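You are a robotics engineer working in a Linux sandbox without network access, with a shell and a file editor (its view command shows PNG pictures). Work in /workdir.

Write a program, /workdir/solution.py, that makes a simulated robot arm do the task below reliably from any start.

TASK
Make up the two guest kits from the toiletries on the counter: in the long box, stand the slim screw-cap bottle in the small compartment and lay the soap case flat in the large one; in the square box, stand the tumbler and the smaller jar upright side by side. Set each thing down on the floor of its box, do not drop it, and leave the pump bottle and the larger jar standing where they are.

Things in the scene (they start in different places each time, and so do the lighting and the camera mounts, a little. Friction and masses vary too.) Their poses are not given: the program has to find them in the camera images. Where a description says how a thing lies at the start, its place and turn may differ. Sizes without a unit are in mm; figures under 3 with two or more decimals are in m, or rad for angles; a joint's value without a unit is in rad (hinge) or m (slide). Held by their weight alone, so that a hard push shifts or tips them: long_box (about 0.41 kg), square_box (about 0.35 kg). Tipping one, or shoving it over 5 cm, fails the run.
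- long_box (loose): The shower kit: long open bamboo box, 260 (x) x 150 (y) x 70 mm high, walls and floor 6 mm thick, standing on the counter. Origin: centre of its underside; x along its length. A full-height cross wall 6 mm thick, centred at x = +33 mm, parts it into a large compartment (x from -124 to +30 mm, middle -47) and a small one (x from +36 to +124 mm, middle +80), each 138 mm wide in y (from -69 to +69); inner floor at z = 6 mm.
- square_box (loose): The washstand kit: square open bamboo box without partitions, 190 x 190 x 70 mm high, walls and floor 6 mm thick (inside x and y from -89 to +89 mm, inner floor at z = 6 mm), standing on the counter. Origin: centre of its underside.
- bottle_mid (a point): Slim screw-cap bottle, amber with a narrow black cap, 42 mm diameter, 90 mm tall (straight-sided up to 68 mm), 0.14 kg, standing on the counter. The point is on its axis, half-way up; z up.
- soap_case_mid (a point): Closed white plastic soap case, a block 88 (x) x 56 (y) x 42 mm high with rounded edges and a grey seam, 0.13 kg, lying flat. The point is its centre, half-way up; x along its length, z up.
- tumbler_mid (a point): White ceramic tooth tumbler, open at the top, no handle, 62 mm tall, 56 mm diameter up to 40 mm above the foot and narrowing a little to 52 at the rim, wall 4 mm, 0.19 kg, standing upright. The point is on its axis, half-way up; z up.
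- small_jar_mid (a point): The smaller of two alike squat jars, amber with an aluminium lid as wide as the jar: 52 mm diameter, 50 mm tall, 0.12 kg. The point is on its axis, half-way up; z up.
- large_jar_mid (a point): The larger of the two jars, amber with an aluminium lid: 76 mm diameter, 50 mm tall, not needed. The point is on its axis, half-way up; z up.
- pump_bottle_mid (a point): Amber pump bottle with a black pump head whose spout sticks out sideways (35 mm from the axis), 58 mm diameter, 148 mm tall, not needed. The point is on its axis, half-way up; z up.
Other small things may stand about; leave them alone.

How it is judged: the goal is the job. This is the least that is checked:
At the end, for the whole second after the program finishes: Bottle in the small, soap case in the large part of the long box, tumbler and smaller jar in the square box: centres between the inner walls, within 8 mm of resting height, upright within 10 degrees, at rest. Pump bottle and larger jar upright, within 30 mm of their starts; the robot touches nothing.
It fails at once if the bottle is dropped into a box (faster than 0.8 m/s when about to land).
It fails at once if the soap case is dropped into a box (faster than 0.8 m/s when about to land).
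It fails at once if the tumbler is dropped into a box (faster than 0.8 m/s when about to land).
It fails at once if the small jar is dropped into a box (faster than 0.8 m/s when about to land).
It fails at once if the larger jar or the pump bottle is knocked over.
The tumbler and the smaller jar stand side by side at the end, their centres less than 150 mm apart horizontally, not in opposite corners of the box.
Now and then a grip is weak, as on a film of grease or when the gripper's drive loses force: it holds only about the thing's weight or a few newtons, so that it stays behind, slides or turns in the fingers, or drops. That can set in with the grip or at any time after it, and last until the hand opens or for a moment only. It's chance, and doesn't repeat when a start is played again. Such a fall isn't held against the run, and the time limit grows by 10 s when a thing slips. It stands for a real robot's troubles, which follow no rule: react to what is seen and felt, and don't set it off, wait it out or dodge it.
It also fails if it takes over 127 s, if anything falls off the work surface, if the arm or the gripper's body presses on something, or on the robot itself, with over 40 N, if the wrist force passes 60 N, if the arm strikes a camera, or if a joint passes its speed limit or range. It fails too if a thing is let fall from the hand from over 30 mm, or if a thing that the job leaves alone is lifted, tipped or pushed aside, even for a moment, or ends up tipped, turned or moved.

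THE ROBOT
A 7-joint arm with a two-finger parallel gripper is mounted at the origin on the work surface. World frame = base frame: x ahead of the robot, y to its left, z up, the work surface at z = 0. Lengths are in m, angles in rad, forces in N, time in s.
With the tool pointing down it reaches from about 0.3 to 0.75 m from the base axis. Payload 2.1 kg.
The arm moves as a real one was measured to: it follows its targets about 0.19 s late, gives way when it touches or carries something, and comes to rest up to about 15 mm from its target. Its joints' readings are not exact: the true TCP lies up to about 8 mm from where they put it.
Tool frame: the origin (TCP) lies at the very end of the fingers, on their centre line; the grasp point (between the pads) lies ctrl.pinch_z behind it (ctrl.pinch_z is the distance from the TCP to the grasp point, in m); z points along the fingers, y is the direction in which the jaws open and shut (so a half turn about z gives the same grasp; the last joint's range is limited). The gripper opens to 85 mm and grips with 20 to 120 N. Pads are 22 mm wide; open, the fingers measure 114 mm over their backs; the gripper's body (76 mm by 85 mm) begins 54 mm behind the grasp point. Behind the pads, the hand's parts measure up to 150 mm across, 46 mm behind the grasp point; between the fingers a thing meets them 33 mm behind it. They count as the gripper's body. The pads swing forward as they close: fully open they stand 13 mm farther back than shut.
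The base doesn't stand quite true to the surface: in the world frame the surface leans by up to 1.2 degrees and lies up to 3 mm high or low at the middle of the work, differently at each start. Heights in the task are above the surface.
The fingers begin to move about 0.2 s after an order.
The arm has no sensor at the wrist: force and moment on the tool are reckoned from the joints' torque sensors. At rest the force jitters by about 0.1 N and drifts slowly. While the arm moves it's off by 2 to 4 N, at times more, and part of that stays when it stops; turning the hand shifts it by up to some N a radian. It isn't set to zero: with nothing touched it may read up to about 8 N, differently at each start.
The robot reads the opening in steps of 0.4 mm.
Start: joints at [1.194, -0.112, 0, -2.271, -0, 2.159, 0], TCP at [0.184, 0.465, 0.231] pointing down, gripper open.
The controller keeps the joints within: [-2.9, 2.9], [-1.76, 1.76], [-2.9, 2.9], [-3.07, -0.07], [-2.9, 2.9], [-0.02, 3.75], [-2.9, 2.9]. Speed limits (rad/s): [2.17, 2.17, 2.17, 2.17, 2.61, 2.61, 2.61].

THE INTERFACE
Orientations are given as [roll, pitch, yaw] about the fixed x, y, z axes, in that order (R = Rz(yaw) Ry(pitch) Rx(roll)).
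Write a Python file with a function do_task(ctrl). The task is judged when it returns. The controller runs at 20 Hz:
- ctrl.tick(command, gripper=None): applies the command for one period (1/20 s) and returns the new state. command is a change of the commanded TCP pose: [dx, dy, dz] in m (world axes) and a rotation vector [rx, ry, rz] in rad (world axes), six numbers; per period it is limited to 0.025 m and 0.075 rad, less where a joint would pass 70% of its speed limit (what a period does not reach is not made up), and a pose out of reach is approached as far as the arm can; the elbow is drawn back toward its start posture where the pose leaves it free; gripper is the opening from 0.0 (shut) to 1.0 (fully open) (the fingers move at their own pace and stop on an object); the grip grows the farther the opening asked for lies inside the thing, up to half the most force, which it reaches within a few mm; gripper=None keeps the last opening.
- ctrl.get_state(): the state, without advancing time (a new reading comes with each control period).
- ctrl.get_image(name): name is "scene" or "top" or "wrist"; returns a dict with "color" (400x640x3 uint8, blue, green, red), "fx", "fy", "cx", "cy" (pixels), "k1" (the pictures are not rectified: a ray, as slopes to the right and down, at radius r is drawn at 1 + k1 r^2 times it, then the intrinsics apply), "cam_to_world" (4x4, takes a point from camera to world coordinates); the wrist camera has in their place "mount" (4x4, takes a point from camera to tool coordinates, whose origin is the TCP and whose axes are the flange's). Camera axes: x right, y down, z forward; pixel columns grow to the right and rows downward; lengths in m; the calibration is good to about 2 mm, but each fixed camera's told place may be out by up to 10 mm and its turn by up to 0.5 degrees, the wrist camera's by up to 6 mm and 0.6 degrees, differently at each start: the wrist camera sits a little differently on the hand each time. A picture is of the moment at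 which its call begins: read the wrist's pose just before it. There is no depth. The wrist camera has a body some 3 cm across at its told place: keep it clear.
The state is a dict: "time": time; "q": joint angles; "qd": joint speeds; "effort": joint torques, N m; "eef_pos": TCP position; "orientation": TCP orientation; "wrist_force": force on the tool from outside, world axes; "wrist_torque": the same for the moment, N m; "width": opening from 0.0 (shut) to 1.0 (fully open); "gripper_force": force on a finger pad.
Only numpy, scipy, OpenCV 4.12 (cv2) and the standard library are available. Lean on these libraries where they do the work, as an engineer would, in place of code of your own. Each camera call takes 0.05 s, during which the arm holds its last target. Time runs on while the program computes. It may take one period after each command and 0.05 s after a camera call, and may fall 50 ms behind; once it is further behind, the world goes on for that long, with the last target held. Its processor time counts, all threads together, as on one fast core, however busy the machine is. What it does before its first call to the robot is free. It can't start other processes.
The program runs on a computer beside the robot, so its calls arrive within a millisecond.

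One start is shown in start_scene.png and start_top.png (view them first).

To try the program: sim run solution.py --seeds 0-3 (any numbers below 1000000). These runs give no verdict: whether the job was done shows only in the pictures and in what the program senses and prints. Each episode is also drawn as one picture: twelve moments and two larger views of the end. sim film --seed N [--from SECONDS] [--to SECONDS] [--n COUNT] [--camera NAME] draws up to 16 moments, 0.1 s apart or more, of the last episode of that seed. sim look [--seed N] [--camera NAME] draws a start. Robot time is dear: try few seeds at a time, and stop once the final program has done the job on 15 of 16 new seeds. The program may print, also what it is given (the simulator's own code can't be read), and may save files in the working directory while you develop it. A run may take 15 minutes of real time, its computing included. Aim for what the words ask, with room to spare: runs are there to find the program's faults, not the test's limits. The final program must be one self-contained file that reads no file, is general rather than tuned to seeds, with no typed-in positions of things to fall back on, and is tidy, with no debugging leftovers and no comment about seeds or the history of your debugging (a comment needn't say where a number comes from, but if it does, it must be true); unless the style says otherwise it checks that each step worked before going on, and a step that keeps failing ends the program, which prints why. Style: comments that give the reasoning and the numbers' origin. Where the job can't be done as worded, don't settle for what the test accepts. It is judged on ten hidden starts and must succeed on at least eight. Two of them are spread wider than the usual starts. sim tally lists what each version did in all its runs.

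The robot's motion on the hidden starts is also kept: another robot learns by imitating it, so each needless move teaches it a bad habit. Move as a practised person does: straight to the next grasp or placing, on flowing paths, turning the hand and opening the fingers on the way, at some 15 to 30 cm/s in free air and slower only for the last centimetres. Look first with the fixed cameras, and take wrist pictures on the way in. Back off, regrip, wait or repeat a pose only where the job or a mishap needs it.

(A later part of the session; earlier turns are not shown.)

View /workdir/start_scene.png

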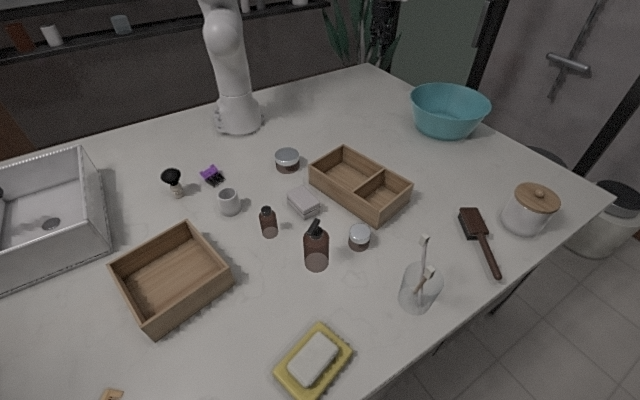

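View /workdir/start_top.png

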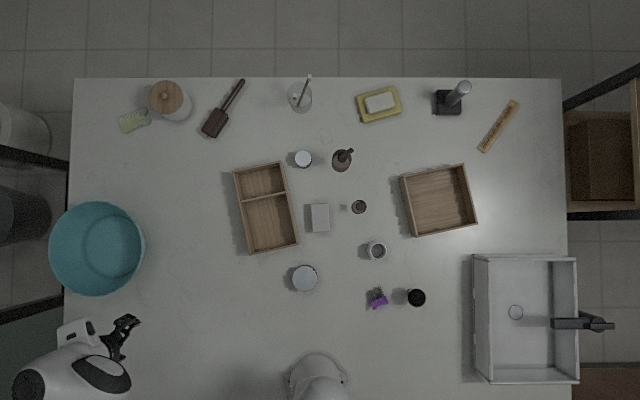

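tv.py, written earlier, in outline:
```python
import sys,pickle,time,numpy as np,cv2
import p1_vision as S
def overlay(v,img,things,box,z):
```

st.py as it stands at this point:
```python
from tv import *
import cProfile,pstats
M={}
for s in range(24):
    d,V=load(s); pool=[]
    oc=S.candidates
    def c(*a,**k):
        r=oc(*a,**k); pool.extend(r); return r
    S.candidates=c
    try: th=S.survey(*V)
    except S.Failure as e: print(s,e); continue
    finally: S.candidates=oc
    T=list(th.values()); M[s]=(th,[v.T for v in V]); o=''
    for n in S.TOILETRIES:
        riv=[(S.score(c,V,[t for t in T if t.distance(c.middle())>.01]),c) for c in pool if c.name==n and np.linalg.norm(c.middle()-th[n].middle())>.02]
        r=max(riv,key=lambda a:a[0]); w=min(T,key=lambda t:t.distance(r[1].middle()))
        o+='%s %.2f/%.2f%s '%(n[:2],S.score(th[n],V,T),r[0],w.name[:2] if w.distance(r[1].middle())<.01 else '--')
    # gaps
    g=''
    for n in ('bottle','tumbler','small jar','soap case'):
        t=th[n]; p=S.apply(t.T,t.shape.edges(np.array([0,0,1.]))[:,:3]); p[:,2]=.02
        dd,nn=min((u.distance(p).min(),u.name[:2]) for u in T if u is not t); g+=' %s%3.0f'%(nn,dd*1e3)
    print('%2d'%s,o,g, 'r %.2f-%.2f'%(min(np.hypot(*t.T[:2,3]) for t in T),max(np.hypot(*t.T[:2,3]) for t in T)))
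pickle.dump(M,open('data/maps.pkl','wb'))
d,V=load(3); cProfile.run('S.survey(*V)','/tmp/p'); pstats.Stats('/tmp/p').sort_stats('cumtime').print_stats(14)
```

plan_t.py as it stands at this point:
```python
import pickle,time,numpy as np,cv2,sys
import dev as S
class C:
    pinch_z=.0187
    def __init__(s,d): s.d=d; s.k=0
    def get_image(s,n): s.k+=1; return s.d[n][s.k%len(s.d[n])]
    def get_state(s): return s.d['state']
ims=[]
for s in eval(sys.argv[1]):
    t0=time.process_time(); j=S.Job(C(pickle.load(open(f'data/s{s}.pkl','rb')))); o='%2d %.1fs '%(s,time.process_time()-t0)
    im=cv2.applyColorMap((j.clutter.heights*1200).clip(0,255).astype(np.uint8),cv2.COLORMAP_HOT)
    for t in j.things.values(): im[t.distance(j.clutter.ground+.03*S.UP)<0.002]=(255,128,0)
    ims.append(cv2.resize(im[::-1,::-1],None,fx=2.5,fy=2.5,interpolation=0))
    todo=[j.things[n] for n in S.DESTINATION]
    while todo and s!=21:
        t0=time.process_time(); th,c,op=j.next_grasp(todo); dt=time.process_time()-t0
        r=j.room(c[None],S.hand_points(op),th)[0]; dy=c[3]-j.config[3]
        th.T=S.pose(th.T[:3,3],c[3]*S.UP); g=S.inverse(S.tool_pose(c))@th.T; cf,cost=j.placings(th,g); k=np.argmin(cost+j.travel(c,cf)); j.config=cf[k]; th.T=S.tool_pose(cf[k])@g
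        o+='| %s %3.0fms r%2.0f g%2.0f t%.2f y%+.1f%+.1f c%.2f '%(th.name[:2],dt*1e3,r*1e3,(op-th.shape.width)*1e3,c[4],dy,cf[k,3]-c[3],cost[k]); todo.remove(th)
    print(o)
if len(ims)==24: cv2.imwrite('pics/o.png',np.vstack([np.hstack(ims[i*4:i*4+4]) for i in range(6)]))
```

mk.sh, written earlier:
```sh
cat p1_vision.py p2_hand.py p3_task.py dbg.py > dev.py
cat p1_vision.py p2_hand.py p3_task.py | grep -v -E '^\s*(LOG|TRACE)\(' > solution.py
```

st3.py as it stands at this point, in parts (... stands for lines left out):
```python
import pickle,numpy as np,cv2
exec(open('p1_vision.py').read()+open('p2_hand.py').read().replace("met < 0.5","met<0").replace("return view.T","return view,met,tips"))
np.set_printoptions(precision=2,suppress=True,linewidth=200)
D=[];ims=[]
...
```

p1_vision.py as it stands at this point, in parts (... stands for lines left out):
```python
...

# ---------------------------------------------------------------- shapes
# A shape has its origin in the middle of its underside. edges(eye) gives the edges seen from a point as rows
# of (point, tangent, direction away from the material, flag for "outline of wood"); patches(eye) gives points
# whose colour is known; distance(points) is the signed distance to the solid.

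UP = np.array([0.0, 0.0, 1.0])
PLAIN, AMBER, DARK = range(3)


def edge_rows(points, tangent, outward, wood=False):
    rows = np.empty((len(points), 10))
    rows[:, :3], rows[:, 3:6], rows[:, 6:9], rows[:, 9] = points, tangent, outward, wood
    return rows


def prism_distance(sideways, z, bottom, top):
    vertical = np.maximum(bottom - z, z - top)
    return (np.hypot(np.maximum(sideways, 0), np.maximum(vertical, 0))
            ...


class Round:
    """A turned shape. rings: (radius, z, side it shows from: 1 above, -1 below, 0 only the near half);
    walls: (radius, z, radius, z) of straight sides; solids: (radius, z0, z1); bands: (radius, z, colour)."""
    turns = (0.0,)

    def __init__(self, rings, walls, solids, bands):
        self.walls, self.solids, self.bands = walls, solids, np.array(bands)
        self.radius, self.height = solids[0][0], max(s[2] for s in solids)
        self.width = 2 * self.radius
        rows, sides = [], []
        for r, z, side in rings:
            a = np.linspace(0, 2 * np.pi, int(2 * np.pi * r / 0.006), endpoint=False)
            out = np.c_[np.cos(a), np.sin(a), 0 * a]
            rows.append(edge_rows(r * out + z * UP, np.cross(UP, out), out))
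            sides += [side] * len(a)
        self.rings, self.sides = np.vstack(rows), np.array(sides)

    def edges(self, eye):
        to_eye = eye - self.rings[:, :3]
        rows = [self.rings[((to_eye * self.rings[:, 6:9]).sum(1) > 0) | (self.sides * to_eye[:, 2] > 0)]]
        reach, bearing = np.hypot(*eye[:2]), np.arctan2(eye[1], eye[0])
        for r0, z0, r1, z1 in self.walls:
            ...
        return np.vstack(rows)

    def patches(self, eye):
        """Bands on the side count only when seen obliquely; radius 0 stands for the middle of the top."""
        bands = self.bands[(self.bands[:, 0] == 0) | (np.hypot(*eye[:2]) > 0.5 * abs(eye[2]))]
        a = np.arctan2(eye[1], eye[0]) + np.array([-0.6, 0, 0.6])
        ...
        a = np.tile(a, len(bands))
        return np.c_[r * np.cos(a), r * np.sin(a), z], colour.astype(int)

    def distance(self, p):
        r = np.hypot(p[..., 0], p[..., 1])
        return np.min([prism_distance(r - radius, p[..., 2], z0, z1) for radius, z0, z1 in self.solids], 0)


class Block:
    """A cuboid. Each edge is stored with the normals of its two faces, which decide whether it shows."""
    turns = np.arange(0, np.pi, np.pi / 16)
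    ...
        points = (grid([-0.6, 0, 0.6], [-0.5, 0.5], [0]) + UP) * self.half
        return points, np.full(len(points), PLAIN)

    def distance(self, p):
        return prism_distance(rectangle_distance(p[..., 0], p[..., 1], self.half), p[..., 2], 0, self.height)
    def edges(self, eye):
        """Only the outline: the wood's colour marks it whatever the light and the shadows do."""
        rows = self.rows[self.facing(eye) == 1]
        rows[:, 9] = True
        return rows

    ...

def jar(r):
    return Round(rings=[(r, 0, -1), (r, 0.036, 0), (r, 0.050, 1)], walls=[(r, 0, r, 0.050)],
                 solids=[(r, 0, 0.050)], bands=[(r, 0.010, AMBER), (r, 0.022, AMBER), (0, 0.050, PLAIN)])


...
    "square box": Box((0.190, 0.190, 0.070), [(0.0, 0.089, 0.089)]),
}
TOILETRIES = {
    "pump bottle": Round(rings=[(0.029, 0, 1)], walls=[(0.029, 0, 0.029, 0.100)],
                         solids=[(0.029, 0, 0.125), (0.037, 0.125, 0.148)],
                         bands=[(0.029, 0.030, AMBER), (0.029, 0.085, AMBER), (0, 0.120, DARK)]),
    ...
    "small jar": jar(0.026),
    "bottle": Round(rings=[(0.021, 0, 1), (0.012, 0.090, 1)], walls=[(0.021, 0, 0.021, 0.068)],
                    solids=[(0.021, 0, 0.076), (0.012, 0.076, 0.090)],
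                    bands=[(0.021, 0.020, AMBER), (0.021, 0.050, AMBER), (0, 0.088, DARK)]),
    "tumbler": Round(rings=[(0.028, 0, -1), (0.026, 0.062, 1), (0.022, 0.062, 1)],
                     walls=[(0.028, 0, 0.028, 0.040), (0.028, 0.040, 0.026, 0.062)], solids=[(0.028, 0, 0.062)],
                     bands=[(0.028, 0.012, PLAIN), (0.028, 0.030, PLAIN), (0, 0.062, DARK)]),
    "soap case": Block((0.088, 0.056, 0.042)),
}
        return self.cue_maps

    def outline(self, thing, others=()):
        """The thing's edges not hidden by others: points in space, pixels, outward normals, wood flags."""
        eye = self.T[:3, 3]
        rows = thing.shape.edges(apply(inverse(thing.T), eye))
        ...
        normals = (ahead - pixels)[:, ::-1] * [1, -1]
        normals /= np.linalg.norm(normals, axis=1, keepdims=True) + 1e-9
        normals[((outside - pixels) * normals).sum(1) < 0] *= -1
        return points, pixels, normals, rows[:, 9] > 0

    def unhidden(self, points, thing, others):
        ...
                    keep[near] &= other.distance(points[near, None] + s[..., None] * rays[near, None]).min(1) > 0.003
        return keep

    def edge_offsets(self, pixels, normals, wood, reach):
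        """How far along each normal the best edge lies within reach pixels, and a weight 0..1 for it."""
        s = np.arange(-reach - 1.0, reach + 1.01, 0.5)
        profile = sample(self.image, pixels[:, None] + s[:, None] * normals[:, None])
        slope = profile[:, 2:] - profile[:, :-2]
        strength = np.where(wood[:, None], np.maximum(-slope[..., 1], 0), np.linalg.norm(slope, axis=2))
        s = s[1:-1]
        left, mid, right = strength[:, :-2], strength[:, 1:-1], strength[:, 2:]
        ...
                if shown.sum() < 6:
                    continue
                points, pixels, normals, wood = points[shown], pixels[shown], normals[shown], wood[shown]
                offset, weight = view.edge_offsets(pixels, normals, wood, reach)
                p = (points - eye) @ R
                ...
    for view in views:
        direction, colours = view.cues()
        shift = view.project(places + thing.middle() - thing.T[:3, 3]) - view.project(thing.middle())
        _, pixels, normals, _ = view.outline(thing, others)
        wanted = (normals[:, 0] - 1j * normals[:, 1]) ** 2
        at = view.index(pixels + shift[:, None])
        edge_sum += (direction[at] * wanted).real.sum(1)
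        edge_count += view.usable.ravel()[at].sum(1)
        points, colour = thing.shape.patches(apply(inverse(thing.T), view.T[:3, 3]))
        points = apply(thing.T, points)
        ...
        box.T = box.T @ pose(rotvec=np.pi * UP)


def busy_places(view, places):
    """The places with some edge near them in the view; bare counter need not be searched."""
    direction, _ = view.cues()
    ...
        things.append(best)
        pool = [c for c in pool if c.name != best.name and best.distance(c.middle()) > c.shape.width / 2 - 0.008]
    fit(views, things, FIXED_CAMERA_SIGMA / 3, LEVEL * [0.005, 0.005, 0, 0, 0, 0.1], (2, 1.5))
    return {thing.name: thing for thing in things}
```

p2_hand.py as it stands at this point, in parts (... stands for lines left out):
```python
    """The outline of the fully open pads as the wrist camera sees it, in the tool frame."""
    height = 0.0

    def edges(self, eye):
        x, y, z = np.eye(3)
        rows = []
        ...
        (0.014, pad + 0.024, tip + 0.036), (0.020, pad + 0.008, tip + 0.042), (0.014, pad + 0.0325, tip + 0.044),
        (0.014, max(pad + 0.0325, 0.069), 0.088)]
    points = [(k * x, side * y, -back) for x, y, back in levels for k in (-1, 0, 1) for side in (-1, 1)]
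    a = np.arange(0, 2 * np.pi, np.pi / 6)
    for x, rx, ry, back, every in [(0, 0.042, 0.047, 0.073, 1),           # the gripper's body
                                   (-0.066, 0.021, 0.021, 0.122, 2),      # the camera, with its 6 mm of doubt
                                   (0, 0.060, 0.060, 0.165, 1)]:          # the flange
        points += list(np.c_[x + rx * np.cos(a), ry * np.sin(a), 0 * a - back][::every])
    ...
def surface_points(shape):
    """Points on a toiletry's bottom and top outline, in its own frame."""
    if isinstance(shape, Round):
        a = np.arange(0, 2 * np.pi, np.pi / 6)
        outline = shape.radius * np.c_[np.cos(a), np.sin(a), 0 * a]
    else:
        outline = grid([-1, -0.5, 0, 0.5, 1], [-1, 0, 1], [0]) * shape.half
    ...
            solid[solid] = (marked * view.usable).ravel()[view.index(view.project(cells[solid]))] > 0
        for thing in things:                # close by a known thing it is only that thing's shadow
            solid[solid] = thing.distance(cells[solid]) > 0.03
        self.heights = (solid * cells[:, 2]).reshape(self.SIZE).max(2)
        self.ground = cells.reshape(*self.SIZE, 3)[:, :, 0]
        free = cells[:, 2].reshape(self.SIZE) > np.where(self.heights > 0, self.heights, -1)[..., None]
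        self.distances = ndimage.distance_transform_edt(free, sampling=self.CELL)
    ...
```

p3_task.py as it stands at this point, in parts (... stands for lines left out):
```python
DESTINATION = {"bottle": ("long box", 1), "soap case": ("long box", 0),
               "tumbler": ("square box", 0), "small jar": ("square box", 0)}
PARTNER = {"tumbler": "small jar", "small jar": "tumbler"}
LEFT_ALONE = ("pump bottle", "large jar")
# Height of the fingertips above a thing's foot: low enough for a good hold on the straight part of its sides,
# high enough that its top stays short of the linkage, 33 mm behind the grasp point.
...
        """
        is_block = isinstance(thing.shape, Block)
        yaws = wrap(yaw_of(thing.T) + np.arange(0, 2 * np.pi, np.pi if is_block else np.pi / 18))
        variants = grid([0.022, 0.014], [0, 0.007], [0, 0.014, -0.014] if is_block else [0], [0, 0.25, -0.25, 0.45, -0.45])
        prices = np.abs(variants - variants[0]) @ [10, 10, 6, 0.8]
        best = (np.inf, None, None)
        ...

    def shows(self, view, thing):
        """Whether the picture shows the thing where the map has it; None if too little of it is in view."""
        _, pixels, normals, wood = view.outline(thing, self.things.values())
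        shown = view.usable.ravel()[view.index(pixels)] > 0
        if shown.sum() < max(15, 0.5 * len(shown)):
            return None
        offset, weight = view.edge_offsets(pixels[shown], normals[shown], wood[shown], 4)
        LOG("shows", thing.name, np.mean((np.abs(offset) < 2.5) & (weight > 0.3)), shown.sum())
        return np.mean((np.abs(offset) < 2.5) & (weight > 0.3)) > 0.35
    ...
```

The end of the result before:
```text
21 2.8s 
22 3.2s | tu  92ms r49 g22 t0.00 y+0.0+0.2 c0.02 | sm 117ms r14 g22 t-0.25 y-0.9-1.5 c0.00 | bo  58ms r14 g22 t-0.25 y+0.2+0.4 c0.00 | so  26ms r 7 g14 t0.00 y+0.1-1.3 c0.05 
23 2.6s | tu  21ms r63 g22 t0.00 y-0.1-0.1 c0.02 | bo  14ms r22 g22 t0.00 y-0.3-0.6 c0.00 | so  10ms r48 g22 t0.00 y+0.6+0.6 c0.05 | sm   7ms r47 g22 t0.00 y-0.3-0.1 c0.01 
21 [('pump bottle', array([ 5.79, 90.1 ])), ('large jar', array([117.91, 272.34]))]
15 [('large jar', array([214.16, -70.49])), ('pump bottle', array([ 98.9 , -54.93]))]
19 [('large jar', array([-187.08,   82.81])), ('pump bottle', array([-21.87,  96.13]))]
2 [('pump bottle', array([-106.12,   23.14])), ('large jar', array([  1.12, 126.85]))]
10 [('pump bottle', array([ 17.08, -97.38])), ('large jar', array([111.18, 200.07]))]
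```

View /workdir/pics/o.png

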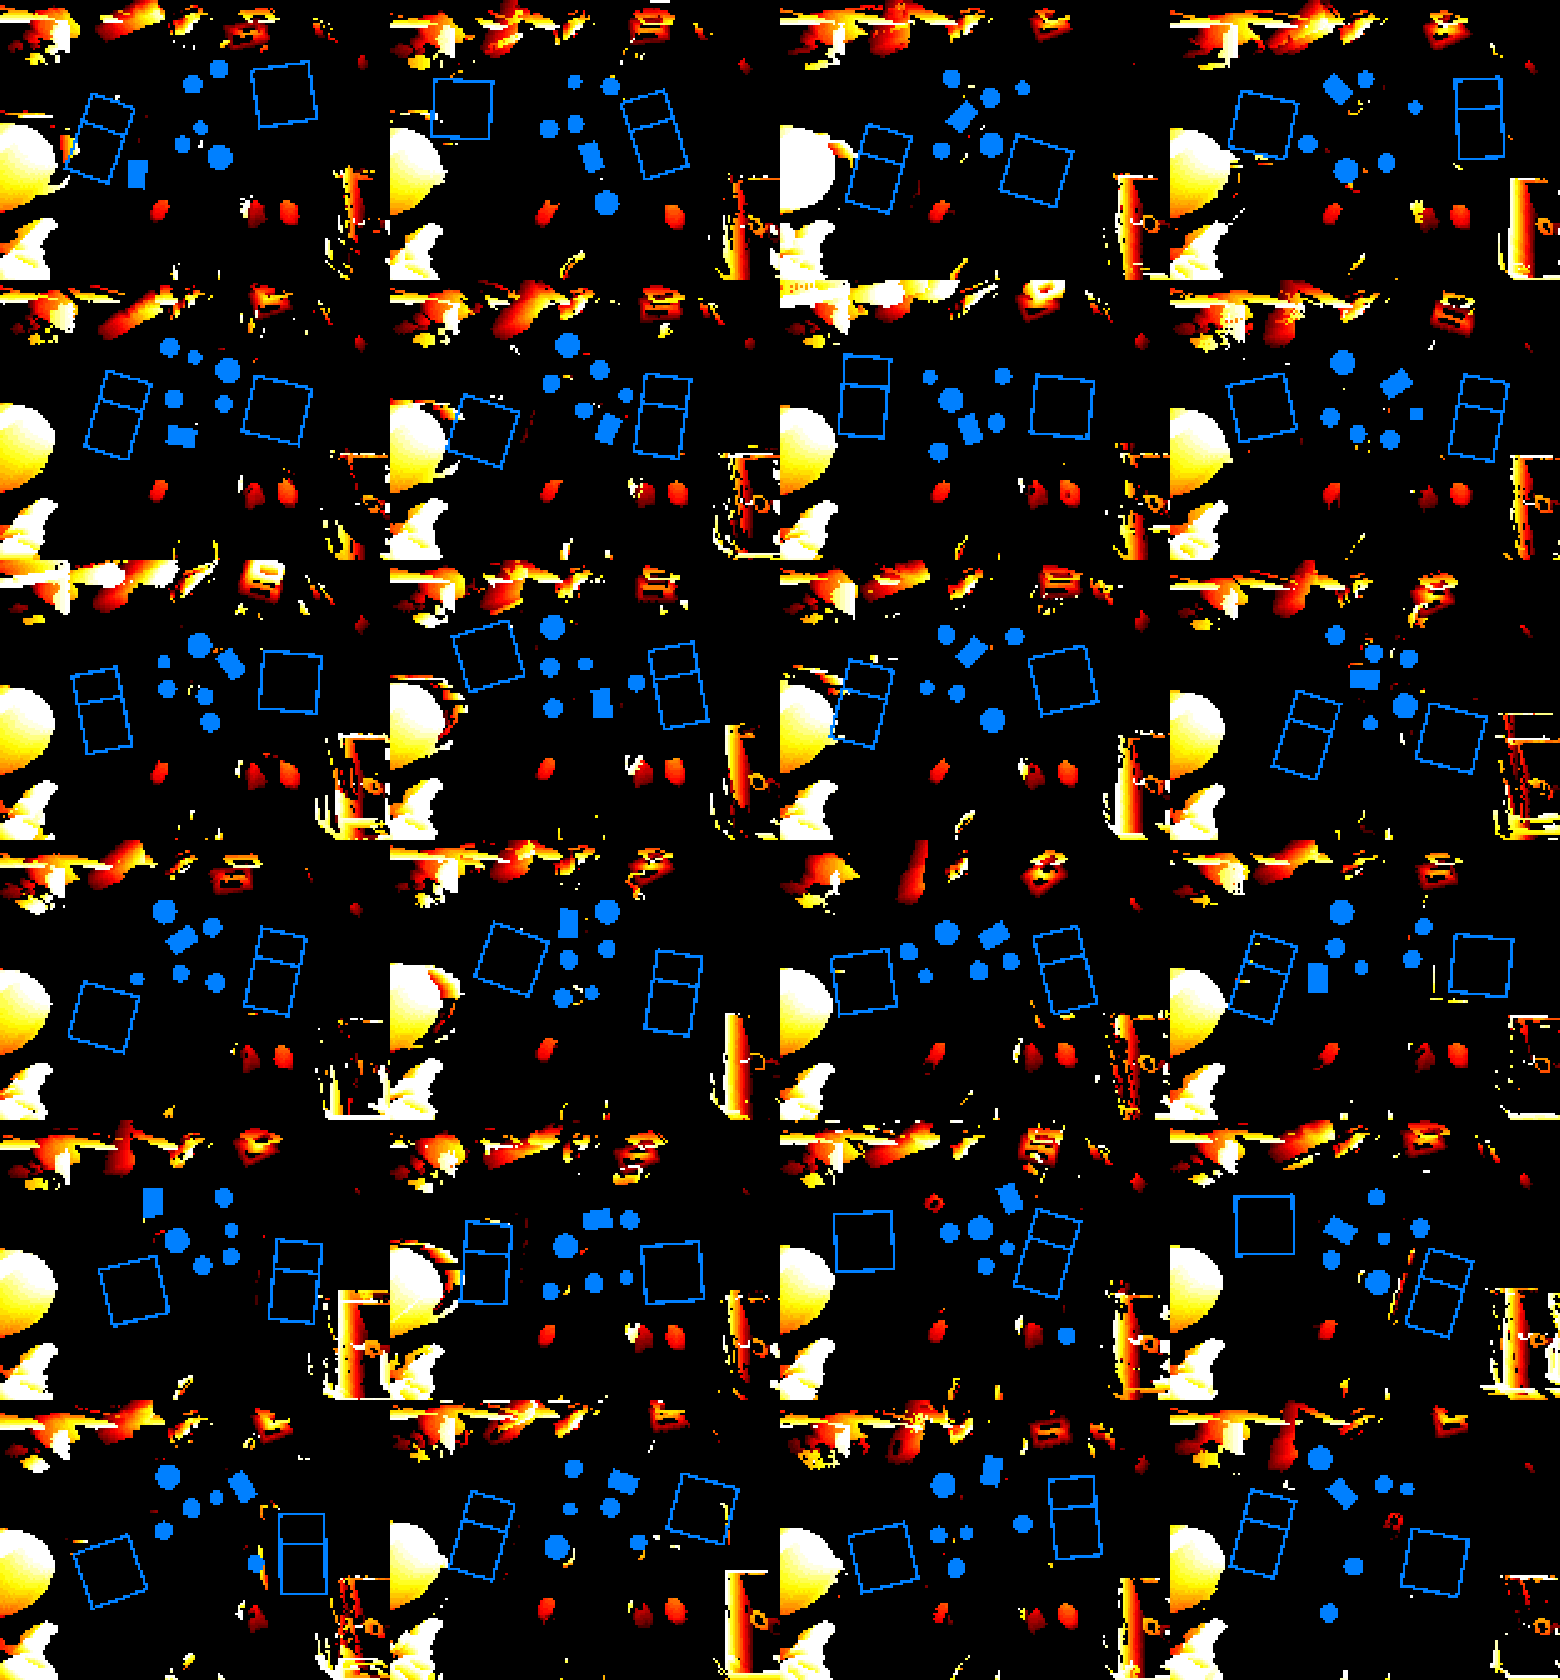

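```bash
cd /workdir; cat > st4.py <<'E'
from tv import *
M=pickle.load(open('data/maps.pkl','rb'))
ims=[]
for s in (18,23,20,3):
    th,Ts=M[s]; d,V=load(s)
    for v,T in zip(V,Ts): v.T=T
    T=list(th.values())
    for c in S.candidates('tumbler',V,S.busy_places(V[0],S.work_area()),T[:2])+[th['tumbler']]:
        O=[t for t in T if t.name!='tumbler']
        print(s,c.T[:2,3],'%.2f'%S.score(c,V,O),['%.2f'%S.score(c,[v],O) for v in V])
    r=[]
    for v,n in zip(V,('top','scene')):
        x,y=v.project(th['tumbler'].middle()).astype(int); r.append(overlay(v,d[n][0]['color'],[th['tumbler']],(x-22,y-22,x+22,y+22),9))
    ims.append(np.vstack(r))
cv2.imwrite('pics/o.png',np.hstack(ims))
E
python3 st4.py
```

View /workdir/pics/o.png

```text
18 [ 0.252 -0.292] 0.43 ['0.54', '0.31']
18 [0.681 0.132] 0.42 ['0.40', '0.41']
18 [ 0.531 -0.101] 0.15 ['0.39', '0.02']
18 [0.582 0.082] 0.04 ['0.00', '0.04']
18 [0.255 0.124] 0.14 ['0.33', '0.06']
18 [0.681 0.132] 0.46 ['0.41', '0.45']
23 [ 0.659 -0.132] 0.28 ['0.47', '0.16']
23 [ 0.557 -0.094] 0.34 ['0.42', '0.29']
23 [0.261 0.116] 0.45 ['0.53', '0.07']
23 [0.412 0.036] -0.08 ['0.00', '-0.08']
23 [ 0.677 -0.063] 0.16 ['-0.01', '0.25']
23 [ 0.557 -0.095] 0.45 ['0.42', '0.44']
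20 [ 0.632 -0.072] 0.15 ['0.41', '0.05']
20 [0.524 0.101] 0.51 ['0.50', '0.43']
20 [0.604 0.005] 0.12 ['0.00', '0.12']
20 [0.588 0.016] 0.30 ['0.30', '0.00']
20 [ 0.596 -0.293] 0.15 ['0.01', '0.19']
20 [0.523 0.107] 0.41 ['0.45', '0.26']
3 [0.483 0.184] 0.51 ['0.47', '0.49']
3 [ 0.244 -0.308] 0.44 ['0.56', '0.30']
3 [ 0.596 -0.159] 0.21 ['0.43', '0.10']
3 [ 0.428 -0.071] 0.09 ['0.00', '0.09']
3 [ 0.407 -0.064] 0.00 ['0.00', '0.00']
3 [0.483 0.184] 0.46 ['0.47', '0.43']
```

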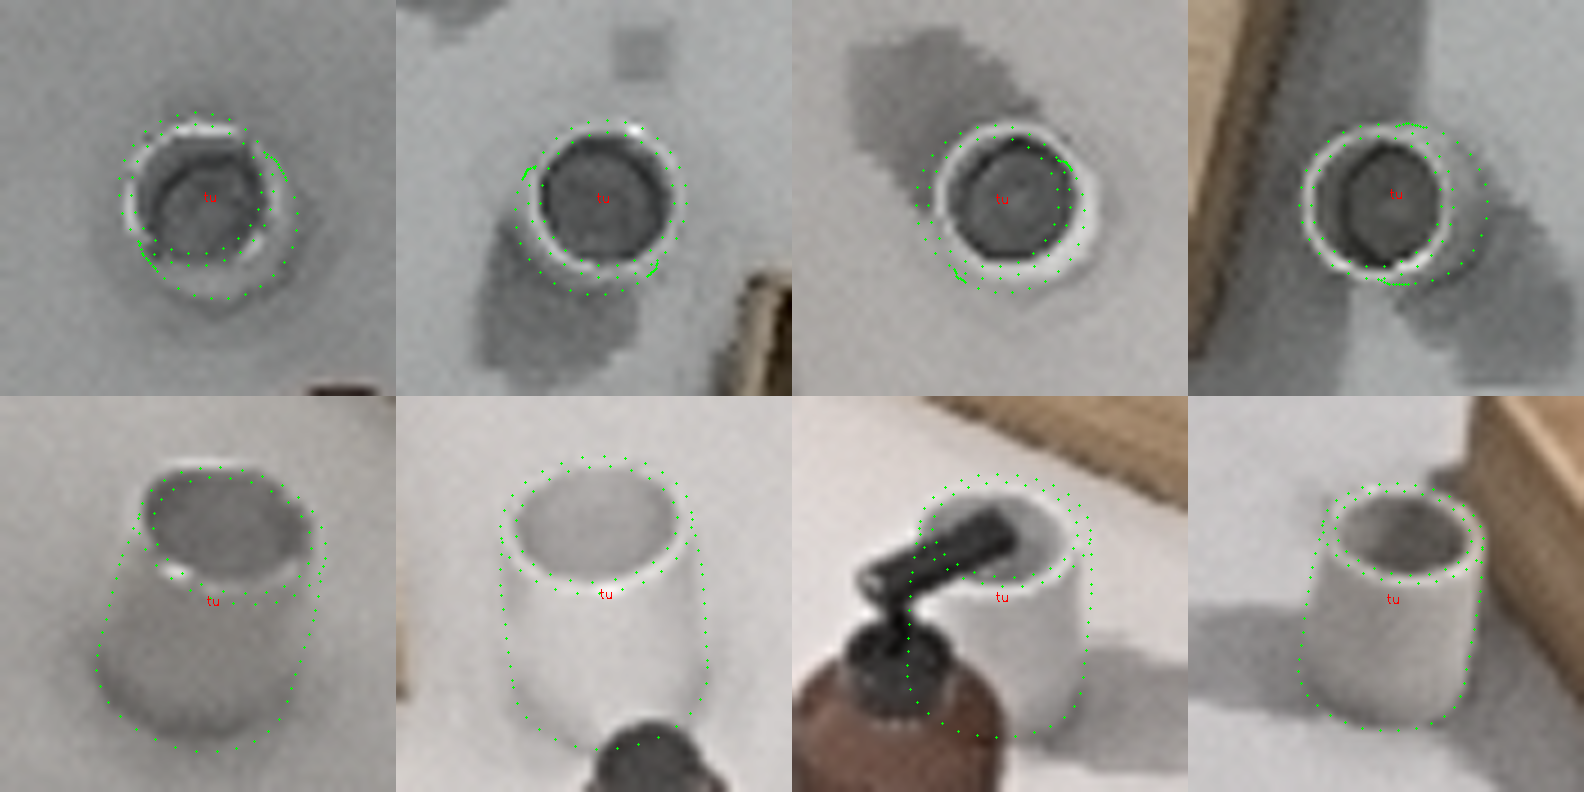

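```bash
cd /workdir; python3 - <<'E'
def edit(f,*pairs):
    s=open(f).read()
    for a,b in pairs:
        assert s.count(a)>=1,(f,a)
        s=s.replace(a,b)
    open(f,'w').write(s)
open('ed.py','w').write('''def edit(f,*pairs):
    s=open(f).read()
    for a,b in pairs:
        if isinstance(a,tuple):
            i=s.index(a[0]); j=s.index(a[1],i); s=s[:i]+b+s[j:]
        else:
            assert s.count(a)>=1,(f,a)
            s=s.replace(a,b)
    open(f,'w').write(s)
''')
from ed import edit
edit('p1_vision.py',
('flag for "outline of wood")','kind of edge)'),
("PLAIN, AMBER, DARK = range(3)\n","PLAIN, AMBER, DARK = range(3)       # colours\nANY, WOOD, MOUTH = range(3)         # edges: any change, wood against counter, a white rim against its hollow\n"),
("outward, wood=False","outward, kind=ANY"),("tangent, outward, wood\n","tangent, outward, kind\n"),
(('    """A turned shape.','    def edges(self, eye):'),'''    """A turned shape. rings: (radius, z, side it shows from: 1 above, -1 below, 0 only the near half);
    walls: (radius, z, radius, z) of straight sides; solids: (radius, z0, z1); bands: (z, colour) on the side;
    top: (radius, colour); mouth: the inner radius of an open top."""
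    turns = (0.0,)

    def __init__(self, rings, walls, solids, bands, top, mouth=None):
        self.walls, self.solids, self.bands, self.top = walls, solids, np.array(bands), top
        self.radius, self.height = solids[0][0], max(s[2] for s in solids)
        self.width = 2 * self.radius
        rows, sides = [], []
        for r, z, side in rings + ([(mouth, self.height, 1)] if mouth else []):
            out = circle(int(2 * np.pi * r / 0.006))
            outward, kind = (-out, MOUTH) if r == mouth else (out, ANY)
            rows.append(edge_rows(r * out + z * UP, np.cross(UP, out), outward, kind))
            sides += [side] * len(out)
        self.rings, self.sides = np.vstack(rows), np.array(sides)

'''),
("def prism_distance",'''def circle(count):
    a = np.arange(count) * 2 * np.pi / count
    return np.c_[np.cos(a), np.sin(a), 0 * a]


def prism_distance'''),
("rows = [self.rings[((to_eye * self.rings[:, 6:9]).sum(1) > 0) | (self.sides * to_eye[:, 2] > 0)]]",
 "near_side = ((to_eye * self.rings[:, 6:9]).sum(1) > 0) & (self.rings[:, 9] == ANY)\n        rows = [self.rings[near_side | (self.sides * to_eye[:, 2] > 0)]]"),
(('        """Bands on the side count','    def distance(self, p):'),'''        """The top and the side each count only when seen fairly squarely."""
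        points, colours = np.zeros((0, 3)), []
        reach = np.hypot(*eye[:2])
        if eye[2] > 0.3 * reach:
            points, colours = self.top[0] * circle(5) + self.height * UP, [self.top[1]] * 5
        if reach > 0.5 * abs(eye[2]):
            z, a = grid(self.bands[:, 0], np.arctan2(eye[1], eye[0]) + np.array([-0.6, 0, 0.6])).T
            points = np.vstack([points, np.c_[self.radius * np.cos(a), self.radius * np.sin(a), z]])
            colours = colours + list(np.repeat(self.bands[:, 1], 3))
        return points, np.array(colours, int)

'''),
("class Block:",'''class Pump(Round):
    """The spout points along x. It counts as reaching down to the counter, since the hand comes from above."""

    def distance(self, p):
        spout = np.hypot(p[..., 0] - np.clip(p[..., 0], 0, 0.028), p[..., 1]) - 0.009
        return np.minimum(super().distance(p), prism_distance(spout, p[..., 2], 0, self.height))


class Block:'''),
("rows[:, 9] = True","rows[:, 9] = WOOD"),
("bands=[(r, 0.010, AMBER), (r, 0.022, AMBER), (0, 0.050, PLAIN)])","bands=[(0.010, AMBER), (0.022, AMBER)], top=(0.6 * r, PLAIN))"),
(('    "pump bottle": Round','    "large jar"'),'''    "pump bottle": Pump(rings=[(0.029, 0, 1)], walls=[(0.029, 0, 0.029, 0.100)],
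                        solids=[(0.029, 0, 0.115), (0.015, 0.115, 0.148)],
                        bands=[(0.030, AMBER), (0.085, AMBER)], top=(0.002, DARK)),
'''),
("bands=[(0.021, 0.020, AMBER), (0.021, 0.050, AMBER), (0, 0.088, DARK)]),","bands=[(0.020, AMBER), (0.050, AMBER)], top=(0.005, DARK)),"),
(", (0.022, 0.062, 1)],","], mouth=0.022,"),
("bands=[(0.028, 0.012, PLAIN), (0.028, 0.030, PLAIN), (0, 0.062, DARK)]),","bands=[(0.012, PLAIN), (0.030, PLAIN)], top=(0.012, PLAIN)),"),
("outward normals, wood flags","outward normals, kinds"),("rows[:, 9] > 0","rows[:, 9]"),
("strength = np.where(wood[:, None], np.maximum(-slope[..., 1], 0), np.linalg.norm(slope, axis=2))",
 "strength = np.select([kinds[:, None] == WOOD, kinds[:, None] == MOUTH], [-slope[..., 1], -slope[..., 0]],\n                             np.linalg.norm(slope, axis=2)).clip(0)"),
("normals, wood, reach","normals, kinds, reach"),("normals, wood =","normals, kinds ="),("wood[shown]","kinds[shown]"),
("""        _, pixels, normals, _ = view.outline(thing, others)
        wanted = (normals[:, 0] - 1j * normals[:, 1]) ** 2
        at = view.index(pixels + shift[:, None])
        edge_sum += (direction[at] * wanted).real.sum(1)
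""","""        _, pixels, normals, kinds = view.outline(thing, others)
        at = view.index(pixels + shift[:, None])
        match = (direction[at] * (normals[:, 0] - 1j * normals[:, 1]) ** 2).real
        mouth = kinds == MOUTH
        if mouth.any():
            rim, hollow = (view.image.reshape(-1, 3)[view.index(pixels[mouth] + side * normals[mouth] + shift[:, None]), 0]
                           for side in (-0.8, 1.5))
            match[:, mouth] = np.clip((rim - hollow) / 20, -1, 1) * view.usable.ravel()[at[:, mouth]]
        edge_sum += match.sum(1)
"""),
("def busy_places",'''def orient_pump(pump, views):
    """Turn the pump bottle's frame to its spout: the direction in which the pictures are darkest at its height."""
    directions = circle(36)
    points = apply(pump.T, directions[:, None] * np.linspace(0.016, 0.032, 5)[:, None] + 0.142 * UP)
    light = sum(sample(v.image, v.project(points))[..., 0].mean(1) for v in views)
    pump.T = pump.T @ pose(rotvec=light.argmin() * 2 * np.pi / 36 * UP)


def busy_places'''),
("    return {thing.name: thing for thing in things}\n",'''    things = {thing.name: thing for thing in things}
    orient_pump(things["pump bottle"], views)
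    return things
'''),
)
edit('p2_hand.py',
("""        a = np.arange(0, 2 * np.pi, np.pi / 6)
        outline = shape.radius * np.c_[np.cos(a), np.sin(a), 0 * a]
""","        outline = shape.radius * circle(12)\n"),
(("        self.heights = (solid","        self.ground"),'''        # Two unrelated things in line with the two cameras make a ghost in mid-air or a speck; a real thing
        # has some breadth and goes down to the counter.
        solid = solid.reshape(self.SIZE)[:, :, 3:]
        support = ndimage.maximum_filter(solid, (5, 5, 1))
        support[:, :, 0] = ndimage.maximum_filter(ndimage.binary_opening(solid[:, :, :2].any(2), np.ones((3, 3))), 5)
        self.heights = (solid * np.cumprod(support, 2) * self.CELL * np.arange(3, self.SIZE[2])).max(2)
'''))
edit('p3_task.py',("normals, wood =","normals, kinds ="),("wood[shown]","kinds[shown]"),
("grid([0.022, 0.014], [0, 0.007], [0, 0.014, -0.014] if is_block else [0], [0, 0.25, -0.25, 0.45, -0.45])",
 "grid([0.022, 0.013], [0, 0.007], [0, 0.013, -0.013, 0.026, -0.026] if is_block else [0],\n                        [0, 0.25, -0.25, 0.45, -0.45])"))
E
sh mk.sh; sed -i 's/ and s!=21//' plan_t.py; sed -i 's/^d,V=load(3).*//' st.py; cp data/maps.pkl data/maps0.pkl; export OMP_NUM_THREADS=1; python3 st.py > a.txt & python3 plan_t.py "range(24)"; wait; cat a.txt
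```

View /workdir/pics/o.png

```text
 0 3.3s | sm  30ms r17 g22 t0.00 y+0.4-0.2 c0.03 | bo  26ms r54 g22 t0.00 y-1.2-0.1 c0.00 | tu  15ms r27 g22 t0.00 y-0.9-0.1 c0.02 | so  17ms r11 g22 t0.00 y+1.0+1.3 c0.05 
 1 3.3s | sm  15ms r14 g22 t0.00 y+0.2+0.1 c0.00 | bo   9ms r61 g22 t0.00 y-0.6-0.2 c0.00 | tu   6ms r28 g22 t0.00 y+0.2+0.2 c0.02 | so   2ms r68 g22 t0.00 y-0.8-1.6 c0.05 
 2 2.6s | sm  22ms r25 g22 t0.00 y+0.0+0.0 c0.01 | bo  16ms r25 g22 t0.00 y-0.2-0.9 c0.00 | tu   7ms r49 g22 t0.00 y+0.1+0.7 c0.02 | so   8ms r24 g22 t0.00 y-1.6+2.0 c0.05 
 3 2.6s | tu  11ms r26 g22 t0.00 y+0.0+0.1 c0.00 | sm   7ms r18 g22 t0.00 y+0.1-0.1 c0.00 | so   3ms r64 g22 t0.00 y-0.6-2.3 c0.05 | bo   2ms r98 g22 t0.00 y+0.1+1.1 c0.00 
 4 2.8s | so  14ms r25 g22 t0.00 y+0.2-0.1 c0.05 | tu  11ms r44 g22 t0.00 y-0.0+0.1 c0.03 | sm   7ms r13 g22 t0.00 y-0.3-0.1 c0.01 | bo   2ms r14 g22 t0.00 y-0.6-0.3 c0.00 
 5 3.0s | tu  13ms r32 g22 t0.00 y+0.0+0.0 c0.00 | sm   9ms r34 g22 t0.00 y-0.0+0.0 c0.00 | bo   4ms r21 g22 t0.00 y-0.2-0.8 c0.00 | so   2ms r17 g22 t0.00 y-0.7-1.3 c0.05 
 6 2.5s | bo  77ms r43 g22 t0.00 y-0.8-0.0 c0.00 | sm  56ms r36 g22 t0.00 y+0.0-0.1 c0.01 | tu  56ms r17 g22 t0.00 y-0.8+0.0 c0.02 | so   2ms r22 g22 t0.00 y+0.9+1.1 c0.05 
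 7 2.8s | tu  12ms r54 g22 t0.00 y+0.0+0.2 c0.02 | sm   8ms r14 g22 t0.00 y-0.4+0.4 c0.01 | bo   4ms r22 g22 t0.00 y-0.4-0.9 c0.00 | so   1ms r83 g22 t0.00 y-1.2-0.8 c0.05 
 8 2.9s | tu  14ms r18 g22 t0.00 y-0.1+0.0 c0.02 | so   9ms r34 g22 t0.00 y-0.5+1.1 c0.05 | bo   7ms r41 g22 t0.00 y-0.9-0.3 c0.00 | sm   5ms r11 g22 t0.00 y+0.3+0.2 c0.02 
 9 3.0s | tu  15ms r23 g22 t0.00 y+0.2+0.1 c0.02 | bo   9ms r41 g22 t0.00 y-0.4-0.5 c0.00 | sm   7ms r17 g22 t0.00 y+0.8+0.1 c0.01 | so   2ms r103 g22 t0.00 y-1.4-1.5 c0.05 
10 3.4s | bo 100ms r32 g22 t0.00 y-0.7-0.4 c0.00 | sm  58ms r57 g22 t0.00 y+0.0+0.1 c0.00 | tu  43ms r36 g22 t0.00 y-0.1+0.1 c0.00 | so  36ms r10 g22 t0.00 y-1.0+2.1 c0.05 
11 2.8s | bo  15ms r39 g22 t0.00 y-1.0-0.1 c0.00 | sm  10ms r15 g22 t0.00 y+0.1-0.0 c0.01 | tu   6ms r42 g22 t0.00 y+0.0-0.0 c0.02 | so   2ms r56 g22 t0.00 y+1.4-0.3 c0.05 
12 2.9s | bo  18ms r19 g22 t0.00 y-1.0-0.0 c0.00 | tu  11ms r15 g22 t0.00 y-0.5+0.1 c0.00 | sm   8ms r19 g22 t0.00 y-0.1+0.1 c0.00 | so   2ms r11 g22 t0.00 y-0.7-0.8 c0.05 
13 2.4s | tu  16ms r18 g22 t0.00 y+0.0+0.0 c0.00 | bo   9ms r61 g22 t0.00 y-0.9-0.1 c0.00 | sm   8ms r26 g22 t0.00 y+0.1+0.5 c0.01 | so   2ms r15 g22 t0.00 y-0.9-1.7 c0.05 
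14 2.8s | bo  14ms r46 g22 t0.00 y-0.5-0.0 c0.00 | sm  10ms r19 g22 t0.00 y+0.2+0.5 c0.01 | tu   6ms r26 g22 t0.00 y+0.1+0.3 c0.00 | so   2ms r19 g22 t0.00 y-2.7-0.3 c0.05 
15 3.1s | bo  19ms r32 g22 t0.00 y-1.0-0.1 c0.00 | so  14ms r19 g22 t0.00 y-0.1+1.3 c0.05 | tu  11ms r25 g22 t0.00 y-0.0-0.2 c0.03 | sm   6ms r62 g22 t0.00 y-0.0+0.0 c0.04 
16 2.9s | tu  16ms r37 g22 t0.00 y+0.0+0.2 c0.02 | bo  12ms r37 g22 t0.00 y-1.1-0.1 c0.00 | sm   7ms r70 g22 t0.00 y+0.1+1.1 c0.01 | so   2ms r72 g22 t0.00 y-1.4-1.7 c0.05 
17 3.5s | sm  22ms r36 g22 t0.00 y+0.0+0.0 c0.04 | bo  10ms r17 g22 t0.00 y-0.2-0.7 c0.00 | so   7ms r43 g22 t0.00 y+1.4-0.3 c0.05 | tu   5ms r35 g22 t0.00 y-0.1-0.1 c0.08 
18 3.7s | sm  12ms r21 g22 t0.00 y+0.2+0.2 c0.00 | tu   8ms r13 g22 t0.00 y-0.1+0.1 c0.00 | bo   4ms r22 g22 t0.00 y-0.8-0.8 c0.00 | so   2ms r33 g22 t0.00 y+0.3+0.9 c0.07 
19 3.5s | bo  39ms r40 g22 t0.00 y-1.0-0.1 c0.00 | tu  37ms r32 g22 t0.00 y-0.1+0.0 c0.00 | sm  27ms r78 g22 t0.00 y-0.0+0.0 c0.00 | so  21ms r12 g22 t0.00 y+1.0+0.2 c0.08 
20 3.6s | tu  36ms r27 g22 t0.00 y+0.2+0.1 c0.02 | bo  36ms r15 g22 t0.00 y-0.3-0.8 c0.00 | sm   9ms r20 g22 t0.00 y+0.5+0.6 c0.01 | so   3ms r74 g22 t0.00 y-1.0-2.1 c0.05 
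21 3.2s | bo 171ms r35 g22 t0.00 y-1.0-0.1 c0.00 | tu 152ms r55 g22 t0.00 y-0.1-0.3 c0.00 | sm 158ms r51 g22 t0.00 y-0.1+0.1 c0.00 | so 159ms r 5 g13 t0.25 y+1.5+0.1 c0.05 
22 4.1s | sm  15ms r29 g22 t0.00 y+0.0+0.2 c0.01 | bo  10ms r30 g22 t0.00 y-0.9-0.0 c0.00 | tu   7ms r26 g22 t0.00 y+0.2+0.7 c0.02 | so   2ms r58 g22 t0.00 y-1.6-1.3 c0.05 
23 3.2s | so  15ms r48 g22 t0.00 y-0.5+0.6 c0.05 | tu  14ms r15 g22 t0.00 y+0.1-0.0 c0.03 | bo   9ms r22 g22 t0.00 y-0.7-0.6 c0.00 | sm   6ms r110 g22 t0.00 y+0.1+0.8 c0.01 
 0 pu 0.63/0.10bo la 0.66/0.31tu sm 0.63/0.42tu bo 0.59/0.24pu tu 0.63/0.16so so 0.47/0.34tu   sm 32 pu 42 bo 32 lo 37 r 0.43-0.73
 1 pu 0.61/0.15pu la 0.59/0.16sm sm 0.54/0.37tu bo 0.66/0.35pu tu 0.60/0.47-- so 0.53/0.34--   tu 68 lo 35 pu 30 sm 47 r 0.30-0.71
 2 pu 0.65/0.06pu la 0.62/0.21sm sm 0.60/0.24la bo 0.68/0.28pu tu 0.58/0.24-- so 0.67/0.26--   pu 58 so 58 so 54 pu 33 r 0.44-0.69
 3 pu 0.73/0.09-- la 0.65/0.17sm sm 0.47/0.33la bo 0.65/0.41pu tu 0.51/0.26-- so 0.51/0.29la   lo108 sq 32 so 31 sm 31 r 0.40-0.69
 4 pu 0.75/0.16pu la 0.68/0.17sm sm 0.62/0.32la bo 0.68/0.29pu tu 0.60/0.21-- so 0.64/0.31--   pu 36 lo 56 la 44 tu 58 r 0.44-0.73
 5 pu 0.70/0.11bo la 0.66/0.33sm sm 0.48/0.34la bo 0.65/0.27pu tu 0.65/0.25-- so 0.61/0.30so   lo 29 la 70 so 41 sm 41 r 0.47-0.74
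 6 pu 0.73/0.15bo la 0.57/0.21sm sm 0.58/0.29tu bo 0.63/0.38pu tu 0.56/0.23sm so 0.49/0.22--   la 41 so 33 sq 79 la 29 r 0.41-0.67
 7 pu 0.77/0.25-- la 0.67/0.17sm sm 0.54/0.28la bo 0.65/0.29pu tu 0.57/0.30-- so 0.52/0.29la   pu 67 sm 52 tu 50 bo 67 r 0.44-0.68
 8 pu 0.76/0.19bo la 0.67/0.08so sm 0.54/0.26la bo 0.65/0.39pu tu 0.61/0.33-- so 0.54/0.31--   tu 39 bo 41 pu 28 la 32 r 0.43-0.67
 9 pu 0.62/0.14bo la 0.70/0.29sm sm 0.58/0.35la bo 0.68/0.32pu tu 0.64/0.25-- so 0.61/0.36so   pu 64 pu 68 lo 29 sm 64 r 0.48-0.73
10 pu 0.67/0.06-- la 0.62/0.12sm sm 0.53/0.38tu bo 0.44/0.25pu tu 0.68/0.39-- so 0.62/0.39so   sm 49 sq 54 bo 49 pu 40 r 0.43-0.71
11 pu 0.75/0.12pu la 0.62/0.12tu sm 0.50/0.34la bo 0.76/0.30pu tu 0.60/0.26-- so 0.53/0.32la   la 66 sm 60 so 32 sm 32 r 0.42-0.71
12 pu 0.77/0.23pu la 0.63/0.21sm sm 0.50/0.27la bo 0.59/0.35pu tu 0.55/0.18la so 0.50/0.31so   sq 30 so 30 so 35 tu 28 r 0.48-0.72
13 pu 0.71/0.08bo la 0.61/0.11sm sm 0.54/0.29tu bo 0.66/0.30pu tu 0.60/0.29sm so 0.58/0.35so   tu 46 bo 48 la 55 sq 39 r 0.45-0.72
14 pu 0.79/0.14-- la 0.72/0.20sm sm 0.59/0.29tu bo 0.65/0.36pu tu 0.59/0.34sm so 0.60/0.36so   tu 46 sq 36 so 43 pu 39 r 0.52-0.65
15 pu 0.70/0.07bo la 0.71/0.25sm sm 0.63/0.34la bo 0.72/0.31pu tu 0.59/0.28sm so 0.55/0.25la   pu 54 sm 58 tu 56 pu 35 r 0.52-0.72
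16 pu 0.73/0.09pu la 0.55/0.19sm sm 0.56/0.28la bo 0.65/0.29pu tu 0.57/0.22-- so 0.49/0.33so   sm 38 sm 44 bo 38 la 59 r 0.44-0.70
17 pu 0.72/0.12bo la 0.73/0.23sm sm 0.68/0.36la bo 0.67/0.35pu tu 0.61/0.25-- so 0.54/0.29la   sq 33 so 33 pu 87 tu 31 r 0.41-0.64
18 pu 0.65/0.25pu la 0.59/0.29sm sm 0.49/0.29la bo 0.62/0.28pu tu 0.52/0.20-- so 0.53/0.29la   lo 31 pu 52 bo 43 lo 45 r 0.48-0.70
19 pu 0.71/0.14bo la 0.72/0.22sm sm 0.61/0.38la bo 0.69/0.37pu tu 0.61/0.27sm so 0.56/0.30la   so 70 lo 41 bo 87 pu 39 r 0.43-0.70
20 pu 0.74/0.12-- la 0.59/0.26sm sm 0.59/0.37tu bo 0.66/0.32pu tu 0.61/0.29-- so 0.55/0.29la   pu 36 pu 60 lo 50 bo 39 r 0.46-0.70
21 pu 0.75/0.23bo la 0.61/0.31sm sm 0.55/0.38la bo 0.70/0.33pu tu 0.54/0.29sm so 0.58/0.26la   la 69 bo 83 sq 73 pu 33 r 0.48-0.72
22 pu 0.67/0.18pu la 0.66/0.19sm sm 0.57/0.32tu bo 0.69/0.36pu tu 0.60/0.25so so 0.55/0.35sm   sm 43 lo 67 bo 43 la 82 r 0.41-0.72
23 pu 0.77/0.14pu la 0.65/0.24sm sm 0.63/0.34la bo 0.67/0.36pu tu 0.49/0.33sm so 0.49/0.28sm   sm 29 sq 32 bo 29 la 50 r 0.41-0.77
```

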